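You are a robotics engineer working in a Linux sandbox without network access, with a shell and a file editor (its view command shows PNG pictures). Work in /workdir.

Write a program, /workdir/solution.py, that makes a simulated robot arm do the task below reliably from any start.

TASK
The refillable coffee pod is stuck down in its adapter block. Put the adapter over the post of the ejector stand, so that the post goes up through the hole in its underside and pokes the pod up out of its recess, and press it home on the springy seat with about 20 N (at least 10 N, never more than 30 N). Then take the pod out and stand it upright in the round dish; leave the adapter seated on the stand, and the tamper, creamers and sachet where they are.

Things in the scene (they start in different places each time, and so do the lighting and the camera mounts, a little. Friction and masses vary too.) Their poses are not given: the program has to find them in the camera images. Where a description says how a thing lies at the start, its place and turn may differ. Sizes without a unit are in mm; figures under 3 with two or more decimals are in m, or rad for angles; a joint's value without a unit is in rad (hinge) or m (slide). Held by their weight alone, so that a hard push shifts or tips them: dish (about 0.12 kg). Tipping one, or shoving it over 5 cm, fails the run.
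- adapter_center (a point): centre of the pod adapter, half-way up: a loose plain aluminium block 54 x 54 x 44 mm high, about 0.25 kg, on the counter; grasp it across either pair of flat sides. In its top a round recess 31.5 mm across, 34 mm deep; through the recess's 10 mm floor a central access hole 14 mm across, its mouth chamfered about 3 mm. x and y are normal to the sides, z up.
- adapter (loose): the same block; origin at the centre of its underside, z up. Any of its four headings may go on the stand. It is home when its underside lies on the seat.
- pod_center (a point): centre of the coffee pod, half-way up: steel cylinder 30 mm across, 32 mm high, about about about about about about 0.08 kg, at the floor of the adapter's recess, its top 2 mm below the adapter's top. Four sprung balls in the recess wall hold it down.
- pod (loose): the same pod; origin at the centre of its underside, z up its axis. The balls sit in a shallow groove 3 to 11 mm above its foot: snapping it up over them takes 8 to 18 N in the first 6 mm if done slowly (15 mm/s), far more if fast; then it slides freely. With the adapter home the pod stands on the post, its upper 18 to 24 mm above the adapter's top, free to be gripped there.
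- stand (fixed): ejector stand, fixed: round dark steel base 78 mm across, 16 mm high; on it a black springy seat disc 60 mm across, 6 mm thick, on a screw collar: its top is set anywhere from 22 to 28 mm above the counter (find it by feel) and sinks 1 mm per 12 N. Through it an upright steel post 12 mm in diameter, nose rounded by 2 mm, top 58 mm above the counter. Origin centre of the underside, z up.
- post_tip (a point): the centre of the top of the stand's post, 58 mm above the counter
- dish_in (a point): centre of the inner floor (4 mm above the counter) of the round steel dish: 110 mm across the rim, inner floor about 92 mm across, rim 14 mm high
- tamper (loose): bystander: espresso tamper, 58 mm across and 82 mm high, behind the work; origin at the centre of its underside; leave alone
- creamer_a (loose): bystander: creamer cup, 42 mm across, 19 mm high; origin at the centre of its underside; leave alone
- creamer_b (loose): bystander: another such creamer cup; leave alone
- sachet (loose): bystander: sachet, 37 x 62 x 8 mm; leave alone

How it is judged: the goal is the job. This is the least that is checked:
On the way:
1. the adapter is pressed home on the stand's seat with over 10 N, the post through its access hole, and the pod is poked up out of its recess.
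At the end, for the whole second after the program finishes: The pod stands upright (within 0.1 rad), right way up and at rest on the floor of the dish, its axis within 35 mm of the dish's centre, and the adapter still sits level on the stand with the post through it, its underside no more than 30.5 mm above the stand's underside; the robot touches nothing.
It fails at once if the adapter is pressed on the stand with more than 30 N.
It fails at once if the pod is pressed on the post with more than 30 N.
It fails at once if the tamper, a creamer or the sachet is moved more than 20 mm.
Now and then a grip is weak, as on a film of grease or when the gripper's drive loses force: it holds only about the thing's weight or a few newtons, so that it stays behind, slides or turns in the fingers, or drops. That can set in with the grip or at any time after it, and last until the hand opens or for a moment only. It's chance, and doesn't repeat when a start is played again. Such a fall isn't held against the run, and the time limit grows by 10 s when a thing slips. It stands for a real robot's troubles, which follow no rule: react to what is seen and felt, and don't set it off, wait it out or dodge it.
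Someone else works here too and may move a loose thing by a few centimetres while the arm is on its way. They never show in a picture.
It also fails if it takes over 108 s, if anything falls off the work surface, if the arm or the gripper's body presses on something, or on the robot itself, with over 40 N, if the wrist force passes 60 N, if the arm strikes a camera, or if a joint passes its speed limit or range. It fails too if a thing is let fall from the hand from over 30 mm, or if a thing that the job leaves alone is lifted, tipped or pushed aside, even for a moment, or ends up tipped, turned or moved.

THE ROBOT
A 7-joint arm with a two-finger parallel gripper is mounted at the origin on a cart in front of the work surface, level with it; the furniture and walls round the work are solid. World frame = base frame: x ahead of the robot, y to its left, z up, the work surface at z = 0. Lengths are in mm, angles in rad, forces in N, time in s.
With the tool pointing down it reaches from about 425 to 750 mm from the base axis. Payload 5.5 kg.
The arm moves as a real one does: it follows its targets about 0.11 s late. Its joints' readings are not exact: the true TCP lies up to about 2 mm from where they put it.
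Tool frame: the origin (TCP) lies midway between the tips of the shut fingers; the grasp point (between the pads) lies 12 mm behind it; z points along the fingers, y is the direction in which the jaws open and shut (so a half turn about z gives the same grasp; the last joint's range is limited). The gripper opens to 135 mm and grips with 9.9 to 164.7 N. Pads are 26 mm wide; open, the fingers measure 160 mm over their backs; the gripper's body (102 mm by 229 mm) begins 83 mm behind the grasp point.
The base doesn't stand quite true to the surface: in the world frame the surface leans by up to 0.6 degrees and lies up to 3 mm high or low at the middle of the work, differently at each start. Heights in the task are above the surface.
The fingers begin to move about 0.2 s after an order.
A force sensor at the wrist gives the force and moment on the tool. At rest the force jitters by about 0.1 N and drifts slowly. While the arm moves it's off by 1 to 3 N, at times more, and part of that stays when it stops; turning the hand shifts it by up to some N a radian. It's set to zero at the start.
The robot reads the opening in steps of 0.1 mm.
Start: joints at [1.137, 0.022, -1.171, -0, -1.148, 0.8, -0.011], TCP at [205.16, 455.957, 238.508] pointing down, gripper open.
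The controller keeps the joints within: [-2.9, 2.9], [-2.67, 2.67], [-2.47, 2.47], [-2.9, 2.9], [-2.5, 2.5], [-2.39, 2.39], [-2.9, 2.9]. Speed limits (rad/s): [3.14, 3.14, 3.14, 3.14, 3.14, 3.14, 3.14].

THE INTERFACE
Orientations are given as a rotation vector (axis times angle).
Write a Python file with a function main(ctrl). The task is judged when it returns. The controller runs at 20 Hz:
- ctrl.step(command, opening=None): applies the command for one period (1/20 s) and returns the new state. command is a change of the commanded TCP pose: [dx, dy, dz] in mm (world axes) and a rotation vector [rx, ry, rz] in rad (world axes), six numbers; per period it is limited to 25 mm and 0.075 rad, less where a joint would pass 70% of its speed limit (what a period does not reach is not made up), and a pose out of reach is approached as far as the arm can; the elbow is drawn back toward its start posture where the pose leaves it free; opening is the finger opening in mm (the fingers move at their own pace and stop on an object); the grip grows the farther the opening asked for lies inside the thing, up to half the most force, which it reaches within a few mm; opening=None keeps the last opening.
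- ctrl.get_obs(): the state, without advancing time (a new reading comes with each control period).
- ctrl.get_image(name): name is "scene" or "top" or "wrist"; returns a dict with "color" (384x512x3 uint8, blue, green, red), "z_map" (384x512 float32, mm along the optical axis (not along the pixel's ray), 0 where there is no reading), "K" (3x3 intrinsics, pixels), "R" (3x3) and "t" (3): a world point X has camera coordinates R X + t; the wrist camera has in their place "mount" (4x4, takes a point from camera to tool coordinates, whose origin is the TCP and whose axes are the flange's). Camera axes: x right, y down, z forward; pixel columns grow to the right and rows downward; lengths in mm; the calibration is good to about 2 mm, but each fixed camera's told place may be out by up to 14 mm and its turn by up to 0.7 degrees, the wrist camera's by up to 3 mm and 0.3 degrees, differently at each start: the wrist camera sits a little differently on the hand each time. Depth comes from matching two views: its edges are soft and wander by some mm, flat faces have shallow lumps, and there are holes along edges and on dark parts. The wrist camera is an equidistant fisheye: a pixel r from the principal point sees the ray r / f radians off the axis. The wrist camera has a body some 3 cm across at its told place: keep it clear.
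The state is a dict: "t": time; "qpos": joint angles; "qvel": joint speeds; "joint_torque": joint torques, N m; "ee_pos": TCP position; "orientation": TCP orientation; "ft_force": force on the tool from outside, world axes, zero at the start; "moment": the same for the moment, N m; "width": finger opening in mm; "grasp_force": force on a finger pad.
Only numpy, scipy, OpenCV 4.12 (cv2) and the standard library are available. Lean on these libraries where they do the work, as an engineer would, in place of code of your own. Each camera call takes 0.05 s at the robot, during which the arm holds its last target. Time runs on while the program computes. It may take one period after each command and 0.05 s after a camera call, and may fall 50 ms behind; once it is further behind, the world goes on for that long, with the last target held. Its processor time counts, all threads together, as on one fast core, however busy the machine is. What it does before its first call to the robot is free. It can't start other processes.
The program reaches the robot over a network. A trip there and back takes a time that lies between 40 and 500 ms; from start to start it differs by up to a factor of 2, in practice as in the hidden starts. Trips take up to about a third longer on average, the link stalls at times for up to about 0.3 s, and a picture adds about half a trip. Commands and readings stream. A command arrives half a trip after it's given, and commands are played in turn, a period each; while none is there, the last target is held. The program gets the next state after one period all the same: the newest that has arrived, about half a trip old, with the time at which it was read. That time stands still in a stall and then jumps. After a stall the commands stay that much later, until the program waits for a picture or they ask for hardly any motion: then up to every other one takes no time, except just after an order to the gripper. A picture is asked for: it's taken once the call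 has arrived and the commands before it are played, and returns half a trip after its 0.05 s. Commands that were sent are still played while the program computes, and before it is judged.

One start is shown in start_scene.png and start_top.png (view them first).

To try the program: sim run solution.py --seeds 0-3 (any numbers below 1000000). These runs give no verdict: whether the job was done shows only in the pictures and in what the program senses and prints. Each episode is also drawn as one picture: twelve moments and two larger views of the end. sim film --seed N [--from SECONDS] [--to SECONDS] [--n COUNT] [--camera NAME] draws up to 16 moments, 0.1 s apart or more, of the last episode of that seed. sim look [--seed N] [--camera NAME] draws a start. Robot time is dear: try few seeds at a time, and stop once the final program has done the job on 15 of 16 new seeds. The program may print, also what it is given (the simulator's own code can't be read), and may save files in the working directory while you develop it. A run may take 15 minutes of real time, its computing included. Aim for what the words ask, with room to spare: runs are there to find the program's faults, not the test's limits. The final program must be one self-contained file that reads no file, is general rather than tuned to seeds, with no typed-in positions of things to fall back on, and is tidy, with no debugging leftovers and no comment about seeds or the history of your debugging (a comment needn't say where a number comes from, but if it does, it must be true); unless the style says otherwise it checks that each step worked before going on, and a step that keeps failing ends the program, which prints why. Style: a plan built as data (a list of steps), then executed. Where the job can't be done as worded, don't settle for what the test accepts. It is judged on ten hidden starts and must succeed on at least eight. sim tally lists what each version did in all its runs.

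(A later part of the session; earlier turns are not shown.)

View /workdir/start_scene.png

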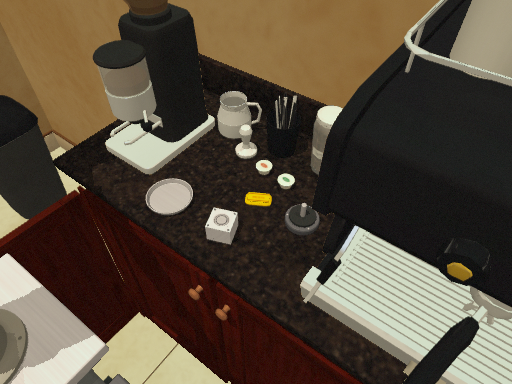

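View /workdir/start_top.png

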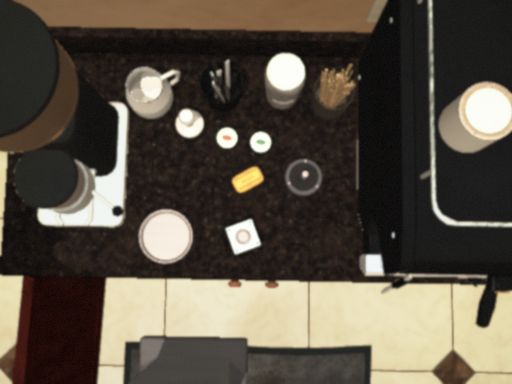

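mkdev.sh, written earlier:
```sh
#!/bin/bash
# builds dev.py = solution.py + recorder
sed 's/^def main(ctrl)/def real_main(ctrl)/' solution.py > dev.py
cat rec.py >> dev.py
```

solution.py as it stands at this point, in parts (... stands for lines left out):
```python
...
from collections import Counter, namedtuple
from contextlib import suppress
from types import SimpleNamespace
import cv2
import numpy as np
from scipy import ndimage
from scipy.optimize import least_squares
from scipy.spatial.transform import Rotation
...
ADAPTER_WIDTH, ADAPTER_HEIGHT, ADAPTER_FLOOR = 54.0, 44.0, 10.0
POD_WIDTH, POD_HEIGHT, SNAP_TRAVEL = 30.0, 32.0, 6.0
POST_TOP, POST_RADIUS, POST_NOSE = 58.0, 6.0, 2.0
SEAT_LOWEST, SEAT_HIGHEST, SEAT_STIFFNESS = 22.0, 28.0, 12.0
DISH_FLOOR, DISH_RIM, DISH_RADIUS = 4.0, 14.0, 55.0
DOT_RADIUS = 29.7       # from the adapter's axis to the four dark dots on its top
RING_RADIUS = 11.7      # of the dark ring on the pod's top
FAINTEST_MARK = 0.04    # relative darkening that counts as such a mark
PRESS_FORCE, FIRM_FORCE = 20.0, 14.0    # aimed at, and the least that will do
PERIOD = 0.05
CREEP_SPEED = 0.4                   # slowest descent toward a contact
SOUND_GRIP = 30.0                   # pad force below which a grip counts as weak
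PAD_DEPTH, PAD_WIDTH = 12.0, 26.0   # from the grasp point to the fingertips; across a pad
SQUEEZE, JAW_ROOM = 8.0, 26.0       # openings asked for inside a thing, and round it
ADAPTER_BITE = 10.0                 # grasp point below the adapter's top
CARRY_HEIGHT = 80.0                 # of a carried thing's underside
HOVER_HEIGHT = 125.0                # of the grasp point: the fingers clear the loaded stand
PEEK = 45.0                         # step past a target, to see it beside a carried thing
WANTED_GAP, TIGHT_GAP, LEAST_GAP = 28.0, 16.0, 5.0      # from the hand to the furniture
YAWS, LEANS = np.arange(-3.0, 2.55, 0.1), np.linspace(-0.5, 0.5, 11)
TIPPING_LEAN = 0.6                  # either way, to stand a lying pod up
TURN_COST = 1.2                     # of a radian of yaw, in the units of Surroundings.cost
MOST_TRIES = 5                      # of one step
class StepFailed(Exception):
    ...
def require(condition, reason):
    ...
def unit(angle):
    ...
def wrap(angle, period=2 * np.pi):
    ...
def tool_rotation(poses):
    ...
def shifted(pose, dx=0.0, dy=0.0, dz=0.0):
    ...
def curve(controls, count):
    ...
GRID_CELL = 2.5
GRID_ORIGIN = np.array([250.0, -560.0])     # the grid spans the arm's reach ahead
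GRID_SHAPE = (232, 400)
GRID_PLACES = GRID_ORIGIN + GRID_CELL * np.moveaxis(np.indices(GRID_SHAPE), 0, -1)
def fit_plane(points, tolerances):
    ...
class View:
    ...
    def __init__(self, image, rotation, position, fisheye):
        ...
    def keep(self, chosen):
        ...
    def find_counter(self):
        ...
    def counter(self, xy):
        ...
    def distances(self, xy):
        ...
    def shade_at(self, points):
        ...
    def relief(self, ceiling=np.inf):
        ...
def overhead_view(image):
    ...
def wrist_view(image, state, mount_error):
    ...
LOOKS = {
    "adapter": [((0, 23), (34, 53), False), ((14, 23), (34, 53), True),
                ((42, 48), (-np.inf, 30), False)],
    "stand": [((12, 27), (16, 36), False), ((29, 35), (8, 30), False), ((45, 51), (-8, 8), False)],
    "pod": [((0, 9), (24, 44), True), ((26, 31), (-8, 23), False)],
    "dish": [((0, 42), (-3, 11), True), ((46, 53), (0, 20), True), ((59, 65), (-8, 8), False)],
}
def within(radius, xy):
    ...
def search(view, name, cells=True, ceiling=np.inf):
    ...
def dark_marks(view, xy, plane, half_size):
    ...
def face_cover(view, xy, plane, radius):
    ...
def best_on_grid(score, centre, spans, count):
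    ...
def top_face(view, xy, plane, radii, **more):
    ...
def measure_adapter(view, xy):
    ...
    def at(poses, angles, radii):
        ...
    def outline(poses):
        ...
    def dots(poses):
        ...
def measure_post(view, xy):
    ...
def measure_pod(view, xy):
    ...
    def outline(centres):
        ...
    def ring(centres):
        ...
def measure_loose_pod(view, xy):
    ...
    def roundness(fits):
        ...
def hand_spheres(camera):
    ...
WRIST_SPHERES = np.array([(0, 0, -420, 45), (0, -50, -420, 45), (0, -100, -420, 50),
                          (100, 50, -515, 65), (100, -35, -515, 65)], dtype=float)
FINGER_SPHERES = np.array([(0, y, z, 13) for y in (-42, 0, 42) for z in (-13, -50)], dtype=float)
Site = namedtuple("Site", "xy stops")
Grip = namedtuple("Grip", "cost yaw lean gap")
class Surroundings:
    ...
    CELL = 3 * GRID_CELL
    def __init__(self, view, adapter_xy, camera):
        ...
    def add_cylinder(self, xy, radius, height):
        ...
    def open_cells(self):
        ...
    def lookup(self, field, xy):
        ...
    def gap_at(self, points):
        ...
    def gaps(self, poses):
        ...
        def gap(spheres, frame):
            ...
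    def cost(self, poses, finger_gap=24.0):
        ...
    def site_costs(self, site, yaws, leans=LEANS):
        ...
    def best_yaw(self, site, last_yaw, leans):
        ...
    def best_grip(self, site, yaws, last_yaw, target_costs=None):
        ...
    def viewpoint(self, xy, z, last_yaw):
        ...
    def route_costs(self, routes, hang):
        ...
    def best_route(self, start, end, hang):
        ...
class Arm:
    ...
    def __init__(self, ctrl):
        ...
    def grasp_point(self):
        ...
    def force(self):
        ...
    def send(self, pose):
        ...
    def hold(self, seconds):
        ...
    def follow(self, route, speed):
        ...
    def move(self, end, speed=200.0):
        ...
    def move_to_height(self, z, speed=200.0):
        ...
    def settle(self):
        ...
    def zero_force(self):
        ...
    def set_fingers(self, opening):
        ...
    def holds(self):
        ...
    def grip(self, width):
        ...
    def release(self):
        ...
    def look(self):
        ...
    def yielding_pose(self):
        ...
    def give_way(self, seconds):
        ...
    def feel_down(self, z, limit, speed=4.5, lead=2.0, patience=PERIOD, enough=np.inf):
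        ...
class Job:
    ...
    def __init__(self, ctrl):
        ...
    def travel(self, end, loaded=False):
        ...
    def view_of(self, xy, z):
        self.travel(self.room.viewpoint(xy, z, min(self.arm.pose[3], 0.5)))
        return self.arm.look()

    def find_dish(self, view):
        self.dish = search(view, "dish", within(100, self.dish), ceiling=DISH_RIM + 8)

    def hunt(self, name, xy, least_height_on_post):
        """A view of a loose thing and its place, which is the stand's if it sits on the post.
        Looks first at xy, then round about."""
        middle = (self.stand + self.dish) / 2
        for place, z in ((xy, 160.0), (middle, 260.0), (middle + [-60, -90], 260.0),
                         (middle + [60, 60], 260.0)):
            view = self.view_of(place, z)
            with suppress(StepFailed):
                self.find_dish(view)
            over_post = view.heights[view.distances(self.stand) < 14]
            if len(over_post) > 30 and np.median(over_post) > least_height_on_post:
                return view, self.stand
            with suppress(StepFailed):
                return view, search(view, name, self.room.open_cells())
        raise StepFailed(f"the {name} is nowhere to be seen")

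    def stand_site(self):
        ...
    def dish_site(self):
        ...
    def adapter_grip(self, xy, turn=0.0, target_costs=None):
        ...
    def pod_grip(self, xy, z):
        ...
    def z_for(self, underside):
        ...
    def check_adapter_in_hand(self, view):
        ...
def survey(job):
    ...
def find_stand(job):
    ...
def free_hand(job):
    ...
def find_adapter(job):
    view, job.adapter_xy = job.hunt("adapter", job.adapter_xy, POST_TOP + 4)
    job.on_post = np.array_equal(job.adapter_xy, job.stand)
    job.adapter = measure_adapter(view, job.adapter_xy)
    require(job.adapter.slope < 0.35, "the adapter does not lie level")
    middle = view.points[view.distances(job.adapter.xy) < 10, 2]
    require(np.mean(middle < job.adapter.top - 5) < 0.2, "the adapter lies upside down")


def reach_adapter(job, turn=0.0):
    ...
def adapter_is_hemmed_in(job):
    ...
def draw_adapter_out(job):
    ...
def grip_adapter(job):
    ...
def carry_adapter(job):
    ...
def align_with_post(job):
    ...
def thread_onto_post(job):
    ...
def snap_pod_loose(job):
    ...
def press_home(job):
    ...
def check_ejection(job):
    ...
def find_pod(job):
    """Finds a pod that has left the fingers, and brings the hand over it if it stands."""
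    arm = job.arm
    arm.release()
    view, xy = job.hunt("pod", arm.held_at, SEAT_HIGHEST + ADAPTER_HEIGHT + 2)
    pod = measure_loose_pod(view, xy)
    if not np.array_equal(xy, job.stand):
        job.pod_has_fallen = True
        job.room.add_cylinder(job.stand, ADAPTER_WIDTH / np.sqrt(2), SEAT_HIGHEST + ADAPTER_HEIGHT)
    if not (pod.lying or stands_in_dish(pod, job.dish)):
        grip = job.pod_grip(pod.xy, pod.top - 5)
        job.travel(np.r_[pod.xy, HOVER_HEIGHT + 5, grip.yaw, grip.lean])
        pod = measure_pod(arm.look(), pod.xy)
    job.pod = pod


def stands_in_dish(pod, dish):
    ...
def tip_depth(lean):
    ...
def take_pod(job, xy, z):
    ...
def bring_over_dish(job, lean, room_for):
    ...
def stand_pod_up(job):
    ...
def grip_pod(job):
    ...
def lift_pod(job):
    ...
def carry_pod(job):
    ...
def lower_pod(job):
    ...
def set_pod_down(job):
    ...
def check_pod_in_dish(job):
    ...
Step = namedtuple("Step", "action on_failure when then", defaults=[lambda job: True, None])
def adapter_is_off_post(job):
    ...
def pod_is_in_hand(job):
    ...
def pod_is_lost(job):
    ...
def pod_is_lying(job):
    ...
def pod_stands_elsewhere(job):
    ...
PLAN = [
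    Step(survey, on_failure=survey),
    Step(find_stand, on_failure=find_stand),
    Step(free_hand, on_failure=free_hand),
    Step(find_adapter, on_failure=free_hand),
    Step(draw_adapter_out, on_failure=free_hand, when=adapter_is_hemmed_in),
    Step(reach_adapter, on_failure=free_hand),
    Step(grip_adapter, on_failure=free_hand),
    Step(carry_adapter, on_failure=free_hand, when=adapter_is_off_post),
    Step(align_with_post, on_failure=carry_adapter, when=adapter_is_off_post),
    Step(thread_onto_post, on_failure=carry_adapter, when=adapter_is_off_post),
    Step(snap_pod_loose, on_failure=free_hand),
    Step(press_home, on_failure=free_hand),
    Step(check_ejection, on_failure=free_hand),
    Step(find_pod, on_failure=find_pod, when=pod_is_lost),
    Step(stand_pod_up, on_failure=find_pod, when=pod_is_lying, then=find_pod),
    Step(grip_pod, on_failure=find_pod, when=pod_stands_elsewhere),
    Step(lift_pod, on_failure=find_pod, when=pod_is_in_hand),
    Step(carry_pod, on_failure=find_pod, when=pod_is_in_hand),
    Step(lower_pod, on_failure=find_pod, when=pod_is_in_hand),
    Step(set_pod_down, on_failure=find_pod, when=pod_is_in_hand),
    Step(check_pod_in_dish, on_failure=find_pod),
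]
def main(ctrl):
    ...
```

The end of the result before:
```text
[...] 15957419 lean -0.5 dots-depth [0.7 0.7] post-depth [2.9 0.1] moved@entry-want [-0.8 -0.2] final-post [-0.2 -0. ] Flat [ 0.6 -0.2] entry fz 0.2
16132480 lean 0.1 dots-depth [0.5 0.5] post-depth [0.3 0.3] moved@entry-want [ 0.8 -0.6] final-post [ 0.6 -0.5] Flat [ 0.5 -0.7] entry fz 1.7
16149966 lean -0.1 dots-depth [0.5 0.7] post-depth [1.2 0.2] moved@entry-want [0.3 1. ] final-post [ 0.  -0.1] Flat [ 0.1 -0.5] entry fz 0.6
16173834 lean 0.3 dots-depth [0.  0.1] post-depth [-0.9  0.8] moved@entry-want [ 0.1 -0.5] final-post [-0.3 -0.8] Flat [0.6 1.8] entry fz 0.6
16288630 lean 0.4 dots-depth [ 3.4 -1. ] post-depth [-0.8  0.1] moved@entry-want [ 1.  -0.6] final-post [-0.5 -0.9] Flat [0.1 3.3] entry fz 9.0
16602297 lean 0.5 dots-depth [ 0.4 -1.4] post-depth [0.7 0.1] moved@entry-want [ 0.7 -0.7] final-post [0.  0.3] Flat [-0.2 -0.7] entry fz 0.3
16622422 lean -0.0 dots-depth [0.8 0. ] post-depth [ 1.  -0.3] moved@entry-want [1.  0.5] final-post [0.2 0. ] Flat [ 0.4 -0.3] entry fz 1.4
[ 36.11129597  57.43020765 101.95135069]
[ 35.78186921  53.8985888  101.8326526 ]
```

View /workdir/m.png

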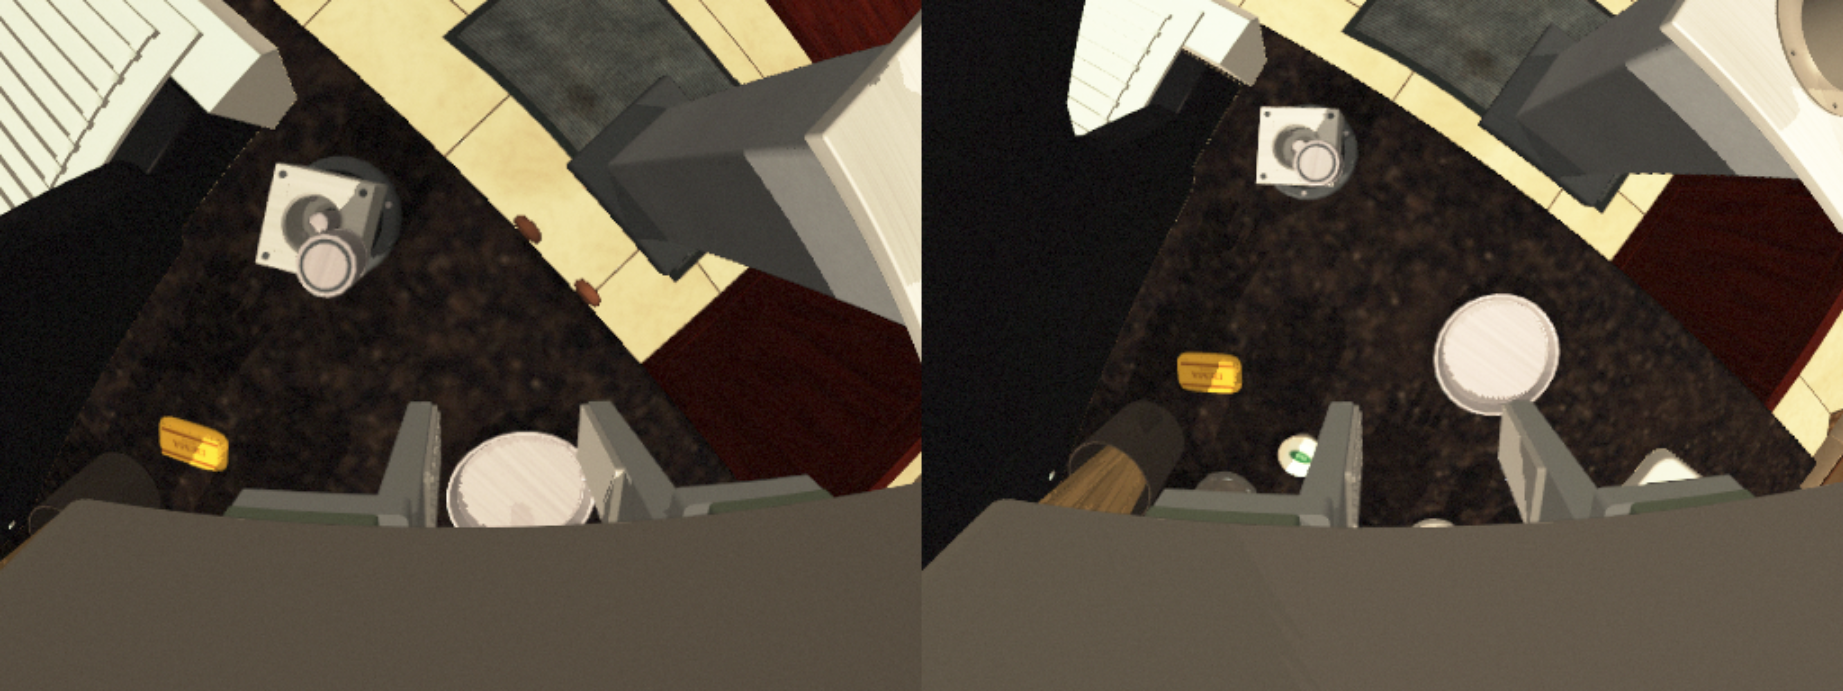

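```bash
cd /workdir; python3 - <<'E'
s=open('solution.py').read()
def between(a,b,new):
    global s
    i=s.index(a);j=s.index(b,i);s=s[:i]+new+s[j:]
def rep(a,b):
    global s
    assert a in s,a
    s=s.replace(a,b)
rep('''least_height_on_post):
        """A view of a loose thing and its place, which is the stand's if it sits on the post.
        Looks first at xy, then round about."""''','''height_on_stand):
        """Looks for a loose thing, first at xy, then round about. Returns the view, the thing's
        place, and whether it is on the stand, where it would rise above height_on_stand."""''')
between('            over_post = view.heights','        raise StepFailed(f"the {name} is nowhere','''            raised = (view.distances(self.stand) < 38) & (view.heights > height_on_stand)
            if raised.sum() > 120:
                return view, np.median(view.points[raised, :2], axis=0), True
            with suppress(StepFailed):
                return view, search(view, name, self.room.open_cells()), False
''')
rep('''    view, job.adapter_xy = job.hunt("adapter", job.adapter_xy, POST_TOP + 4)
    job.on_post = np.array_equal(job.adapter_xy, job.stand)
''','''    view, xy, job.on_post = job.hunt("adapter", job.adapter_xy, POST_TOP + 4)
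    job.adapter_xy = job.stand if job.on_post else xy
''')
rep('''    view, xy = job.hunt("pod", arm.held_at, SEAT_HIGHEST + ADAPTER_HEIGHT + 2)''','''    view, xy, on_stand = job.hunt("pod", arm.held_at, SEAT_HIGHEST + ADAPTER_HEIGHT + 6)''')
rep('if not np.array_equal(xy, job.stand):','if not on_stand:')
open('solution.py','w').write(s)
E
./mkdev.sh; cat dev.py inj.py > devinj.py; sim run devinj.py --seeds 25-28 > o.txt; awk '/^seed|peaks/{print;p=0} /check_ejection|Traceback/{p=1} p||/pressed|failed/' o.txt | cut -c1-170
```

```text
seed 25: ran (82.53 s, 1.21 s of it while the program computed)
  peaks (forces smoothed over 0.04 s; joint_speed as a share of its limit): {'wrist_N': 18.39, 'joint_speed': 0.5}
    pressed home with 20.0 N
     35.9 s  check_ejection
            go [ 443.9  -342.56  130.      2.1     0.5 ] gap 33 fing 15 r 386-411 tw 2.5 zmax 143 lean 0.48..0.50
     39.2 s  grip_pod
            feel False under 58.9 fz -0.2 lat 0.1 [0. 0.]
     41.7 s  lift_pod
     42.8 s  carry_pod
    INJECT pod 14
            go [474.78 -80.66 119.03   2.1    0.5 ] gap 26 fing 16 r 386-469 tw 2.5 zmax 119 lean 0.50..0.50
    carry_pod failed: the pod fell from the fingers
     45.9 s  find_pod
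            go [ 558.91 -182.45  160.      0.4     0.  ] gap 33 fing 92 r 386-590 tw 1.8 zmax 160 lean 0.00..0.50
     50.5 s  stand_pod_up
            go [ 556.3  -234.46  125.      0.52    0.5 ] gap 48 fing 101 r 588-739 tw 0.8 zmax 160 lean 0.00..0.50
            feel False under -11.1 fz 1.4 lat 0.8 [0. 0.]
            go [536.99 -97.18 108.29   0.5   -0.6 ] gap 40 fing 73 r 394-737 tw 1.1 zmax 112 lean -0.60..0.50
            go [ 499.69 -117.81  108.29    0.5    -0.6 ] gap 66 fing 54 r 375-457 tw 1.2 zmax 112 lean -0.61..-0.60
            feel True under 0.3 fz 3.1 lat 1.1 [0. 0.]
     77.8 s  find_pod
            go [ 536.9  -101.95  160.      0.4     0.  ] gap 88 fing 96 r 375-546 tw 1.2 zmax 160 lean -0.60..0.00
     80.6 s  check_pod_in_dish
    done: the pod stands in the dish and the adapter sits on the stand
    end None [ 498.85 -119.62] [ 0.   -1.23  0.  ]
    data/run_16927310.pkl
seed 26: ran (67.63 s, 0.79 s of it while the program computed)
  peaks (forces smoothed over 0.04 s; joint_speed as a share of its limit): {'wrist_N': 20.38, 'joint_speed': 0.3}
    pressed home with 23.4 N
     31.3 s  check_ejection
            go [ 444.09 -136.84  130.      1.9     0.4 ] gap 100 fing 71 r 393-494 tw 1.8 zmax 130 lean 0.00..0.40
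     36.0 s  grip_pod
            feel False under 58.1 fz -0.1 lat 0.2 [0. 0.]
     38.7 s  lift_pod
     39.8 s  carry_pod
    INJECT pod 3
            go [ 584.95 -274.92  110.25    1.9     0.4 ] gap 52 fing 51 r 390-548 tw 2.1 zmax 112 lean 0.40..0.40
    carry_pod failed: the pod fell from the fingers
     42.6 s  find_pod
            go [ 497.44 -191.46  160.      0.4     0.  ] gap 65 fing 85 r 533-596 tw 2.1 zmax 160 lean 0.00..0.40
            go [ 445.33 -152.72  130.      1.9     0.3 ] gap 75 fing 73 r 408-534 tw 2.0 zmax 160 lean 0.00..0.30
     49.9 s  grip_pod
            feel False under 66.6 fz 0.6 lat 0.7 [0. 0.]
     52.7 s  lift_pod
     53.8 s  carry_pod
            go [ 585.91 -272.87  112.64    1.9     0.3 ] gap 50 fing 56 r 405-570 tw 2.2 zmax 113 lean 0.30..0.31
            go [ 595.   -313.75  112.64    1.9     0.3 ] gap 23 fing 46 r 570-600 tw 2.2 zmax 114 lean 0.30..0.30
     59.1 s  lower_pod
     61.0 s  set_pod_down
            feel True under 4.6 fz 6.5 lat 1.5 [0. 0.]
     65.3 s  check_pod_in_dish
    done: the pod stands in the dish and the adapter sits on the stand
    end None [ 593.65 -312.88] [0.   0.19 0.  ]
    data/run_16904317.pkl
seed 27: ran (85.65 s, 1.21 s of it while the program computed)
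  peaks (forces smoothed over 0.04 s; joint_speed as a share of its limit): {'wrist_N': 14.91, 'joint_speed': 0.43}; upsets: ['dish was moved 32 mm at 3.8 s']
    pressed home with 19.1 N
     40.1 s  check_ejection
            go [643.38  -8.13 130.    -1.     0.2 ] gap 22 fing 41 r 676-695 tw 0.9 zmax 147 lean 0.19..0.21
     43.5 s  grip_pod
            feel False under 58.5 fz -0.0 lat 0.1 [0. 0.]
    grip_pod failed: the grip is weak
     47.5 s  find_pod
            go [629.26 -64.68 160.    -1.     0.  ] gap 25 fing 45 r 633-689 tw 0.9 zmax 160 lean 0.00..0.20
            go [640.15  -9.1  130.    -1.     0.2 ] gap 25 fing 45 r 633-688 tw 0.9 zmax 160 lean 0.00..0.20
     51.3 s  grip_pod
            feel False under 58.6 fz 0.0 lat 0.1 [0. 0.]
     54.0 s  lift_pod
     55.4 s  carry_pod
    INJECT pod 8
            go [ 513.4  -112.64  115.95   -1.      0.2 ] gap 24 fing 37 r 586-689 tw 1.0 zmax 119 lean 0.20..0.20
    carry_pod failed: the pod fell from the fingers
     58.1 s  find_pod
            go [ 585.39 -112.83  160.     -1.      0.  ] gap 78 fing 58 r 586-596 tw 0.8 zmax 160 lean 0.00..0.20
     61.3 s  stand_pod_up
            go [ 547.48 -111.37  125.     -2.13    0.3 ] gap 47 fing 33 r 529-602 tw 1.7 zmax 160 lean 0.00..0.30
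            feel False under -9.8 fz 0.1 lat 1.0 [0. 0.]
            go [ 520.85 -106.03  108.4    -0.8     0.3 ] gap 36 fing 21 r 530-635 tw 1.7 zmax 111 lean 0.30..0.31
    stand_pod_up failed: the dish is not to be seen
     76.2 s  lift_pod
     76.5 s  carry_pod
            go [ 513.81 -111.62  108.4    -1.      0.3 ] gap 37 fing 55 r 617-645 tw 0.7 zmax 111 lean 0.29..0.30
    carry_pod failed: the dish is not to be seen
     78.3 s  lift_pod
     78.6 s  carry_pod
            go [ 513.81 -111.62  108.4    -1.      0.3 ] gap 37 fing 53 r 617-636 tw 0.7 zmax 112 lean 0.30..0.30
    carry_pod failed: the dish is not to be seen
     80.3 s  lift_pod
     80.5 s  carry_pod
            go [ 513.81 -111.62  108.4    -1.      0.3 ] gap 37 fing 53 r 617-636 tw 0.7 zmax 112 lean 0.30..0.30
    carry_pod failed: the dish is not to be seen
     82.2 s  lift_pod
     82.4 s  carry_pod
            go [ 513.81 -111.62  108.4    -1.      0.3 ] gap 37 fing 53 r 617-636 tw 0.7 zmax 112 lean 0.30..0.30
    carry_pod failed: the dish is not to be seen
    giving up: lift_pod has been tried 5 times
    end None [489.5  -73.75] [0.   2.74 0.  ]
    data/run_16931129.pkl
seed 28: ran (101.42 s, 1.14 s of it while the program computed)
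  peaks (forces smoothed over 0.04 s; joint_speed as a share of its limit): {'wrist_N': 23.81, 'joint_speed': 0.46}
    thread_onto_post failed: the post did not enter the hole
    pressed home with 23.7 N
     53.8 s  check_ejection
            go [ 628.87 -320.69  130.      2.1     0.4 ] gap 8 fing 31 r 539-606 tw 2.4 zmax 148 lean 0.40..0.50
     57.8 s  grip_pod
            feel False under 58.7 fz -0.1 lat 0.1 [0. 0.]
     60.5 s  lift_pod
     61.8 s  carry_pod
    INJECT pod 23
            go [457.91 -42.6  114.47  -1.1    0.4 ] gap 12 fing 36 r 555-666 tw 2.4 zmax 116 lean 0.40..0.40
    carry_pod failed: the pod fell from the fingers
     67.3 s  find_pod
            go [ 604.38 -239.03  160.     -1.      0.  ] gap 59 fing 71 r 561-650 tw 0.8 zmax 160 lean 0.00..0.40
     71.0 s  stand_pod_up
            go [ 488.45 -257.31  125.     -0.1    -0.5 ] gap 19 fing 71 r 378-650 tw 0.6 zmax 160 lean -0.50..0.00
            feel False under -8.4 fz 0.5 lat 1.3 [0. 0.]
            go [465.47 -37.75 108.15  -0.9    0.6 ] gap 19 fing 59 r 377-647 tw 0.9 zmax 119 lean -0.51..0.60
            go [439.04   0.19 108.15  -0.9    0.6 ] gap 34 fing 26 r 610-707 tw 0.7 zmax 111 lean 0.57..0.62
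            feel True under 3.6 fz 3.4 lat 0.8 [0. 0.]
     96.4 s  find_pod
            go [453.21 -36.56 160.    -1.2    0.  ] gap 40 fing 26 r 455-610 tw 1.1 zmax 160 lean 0.00..0.60
     99.3 s  check_pod_in_dish
    done: the pod stands in the dish and the adapter sits on the stand
    end None [442.19  -2.81] [ 0.   -0.12  0.  ]
    data/run_16947181.pkl
seed 25 drawn, picture: /workdir/pics/film_53_25.png
seed 26 drawn, picture: /workdir/pics/film_53_26.png
seed 27 drawn, picture: /workdir/pics/film_53_27.png
seed 28 drawn, picture: /workdir/pics/film_53_28.png
```

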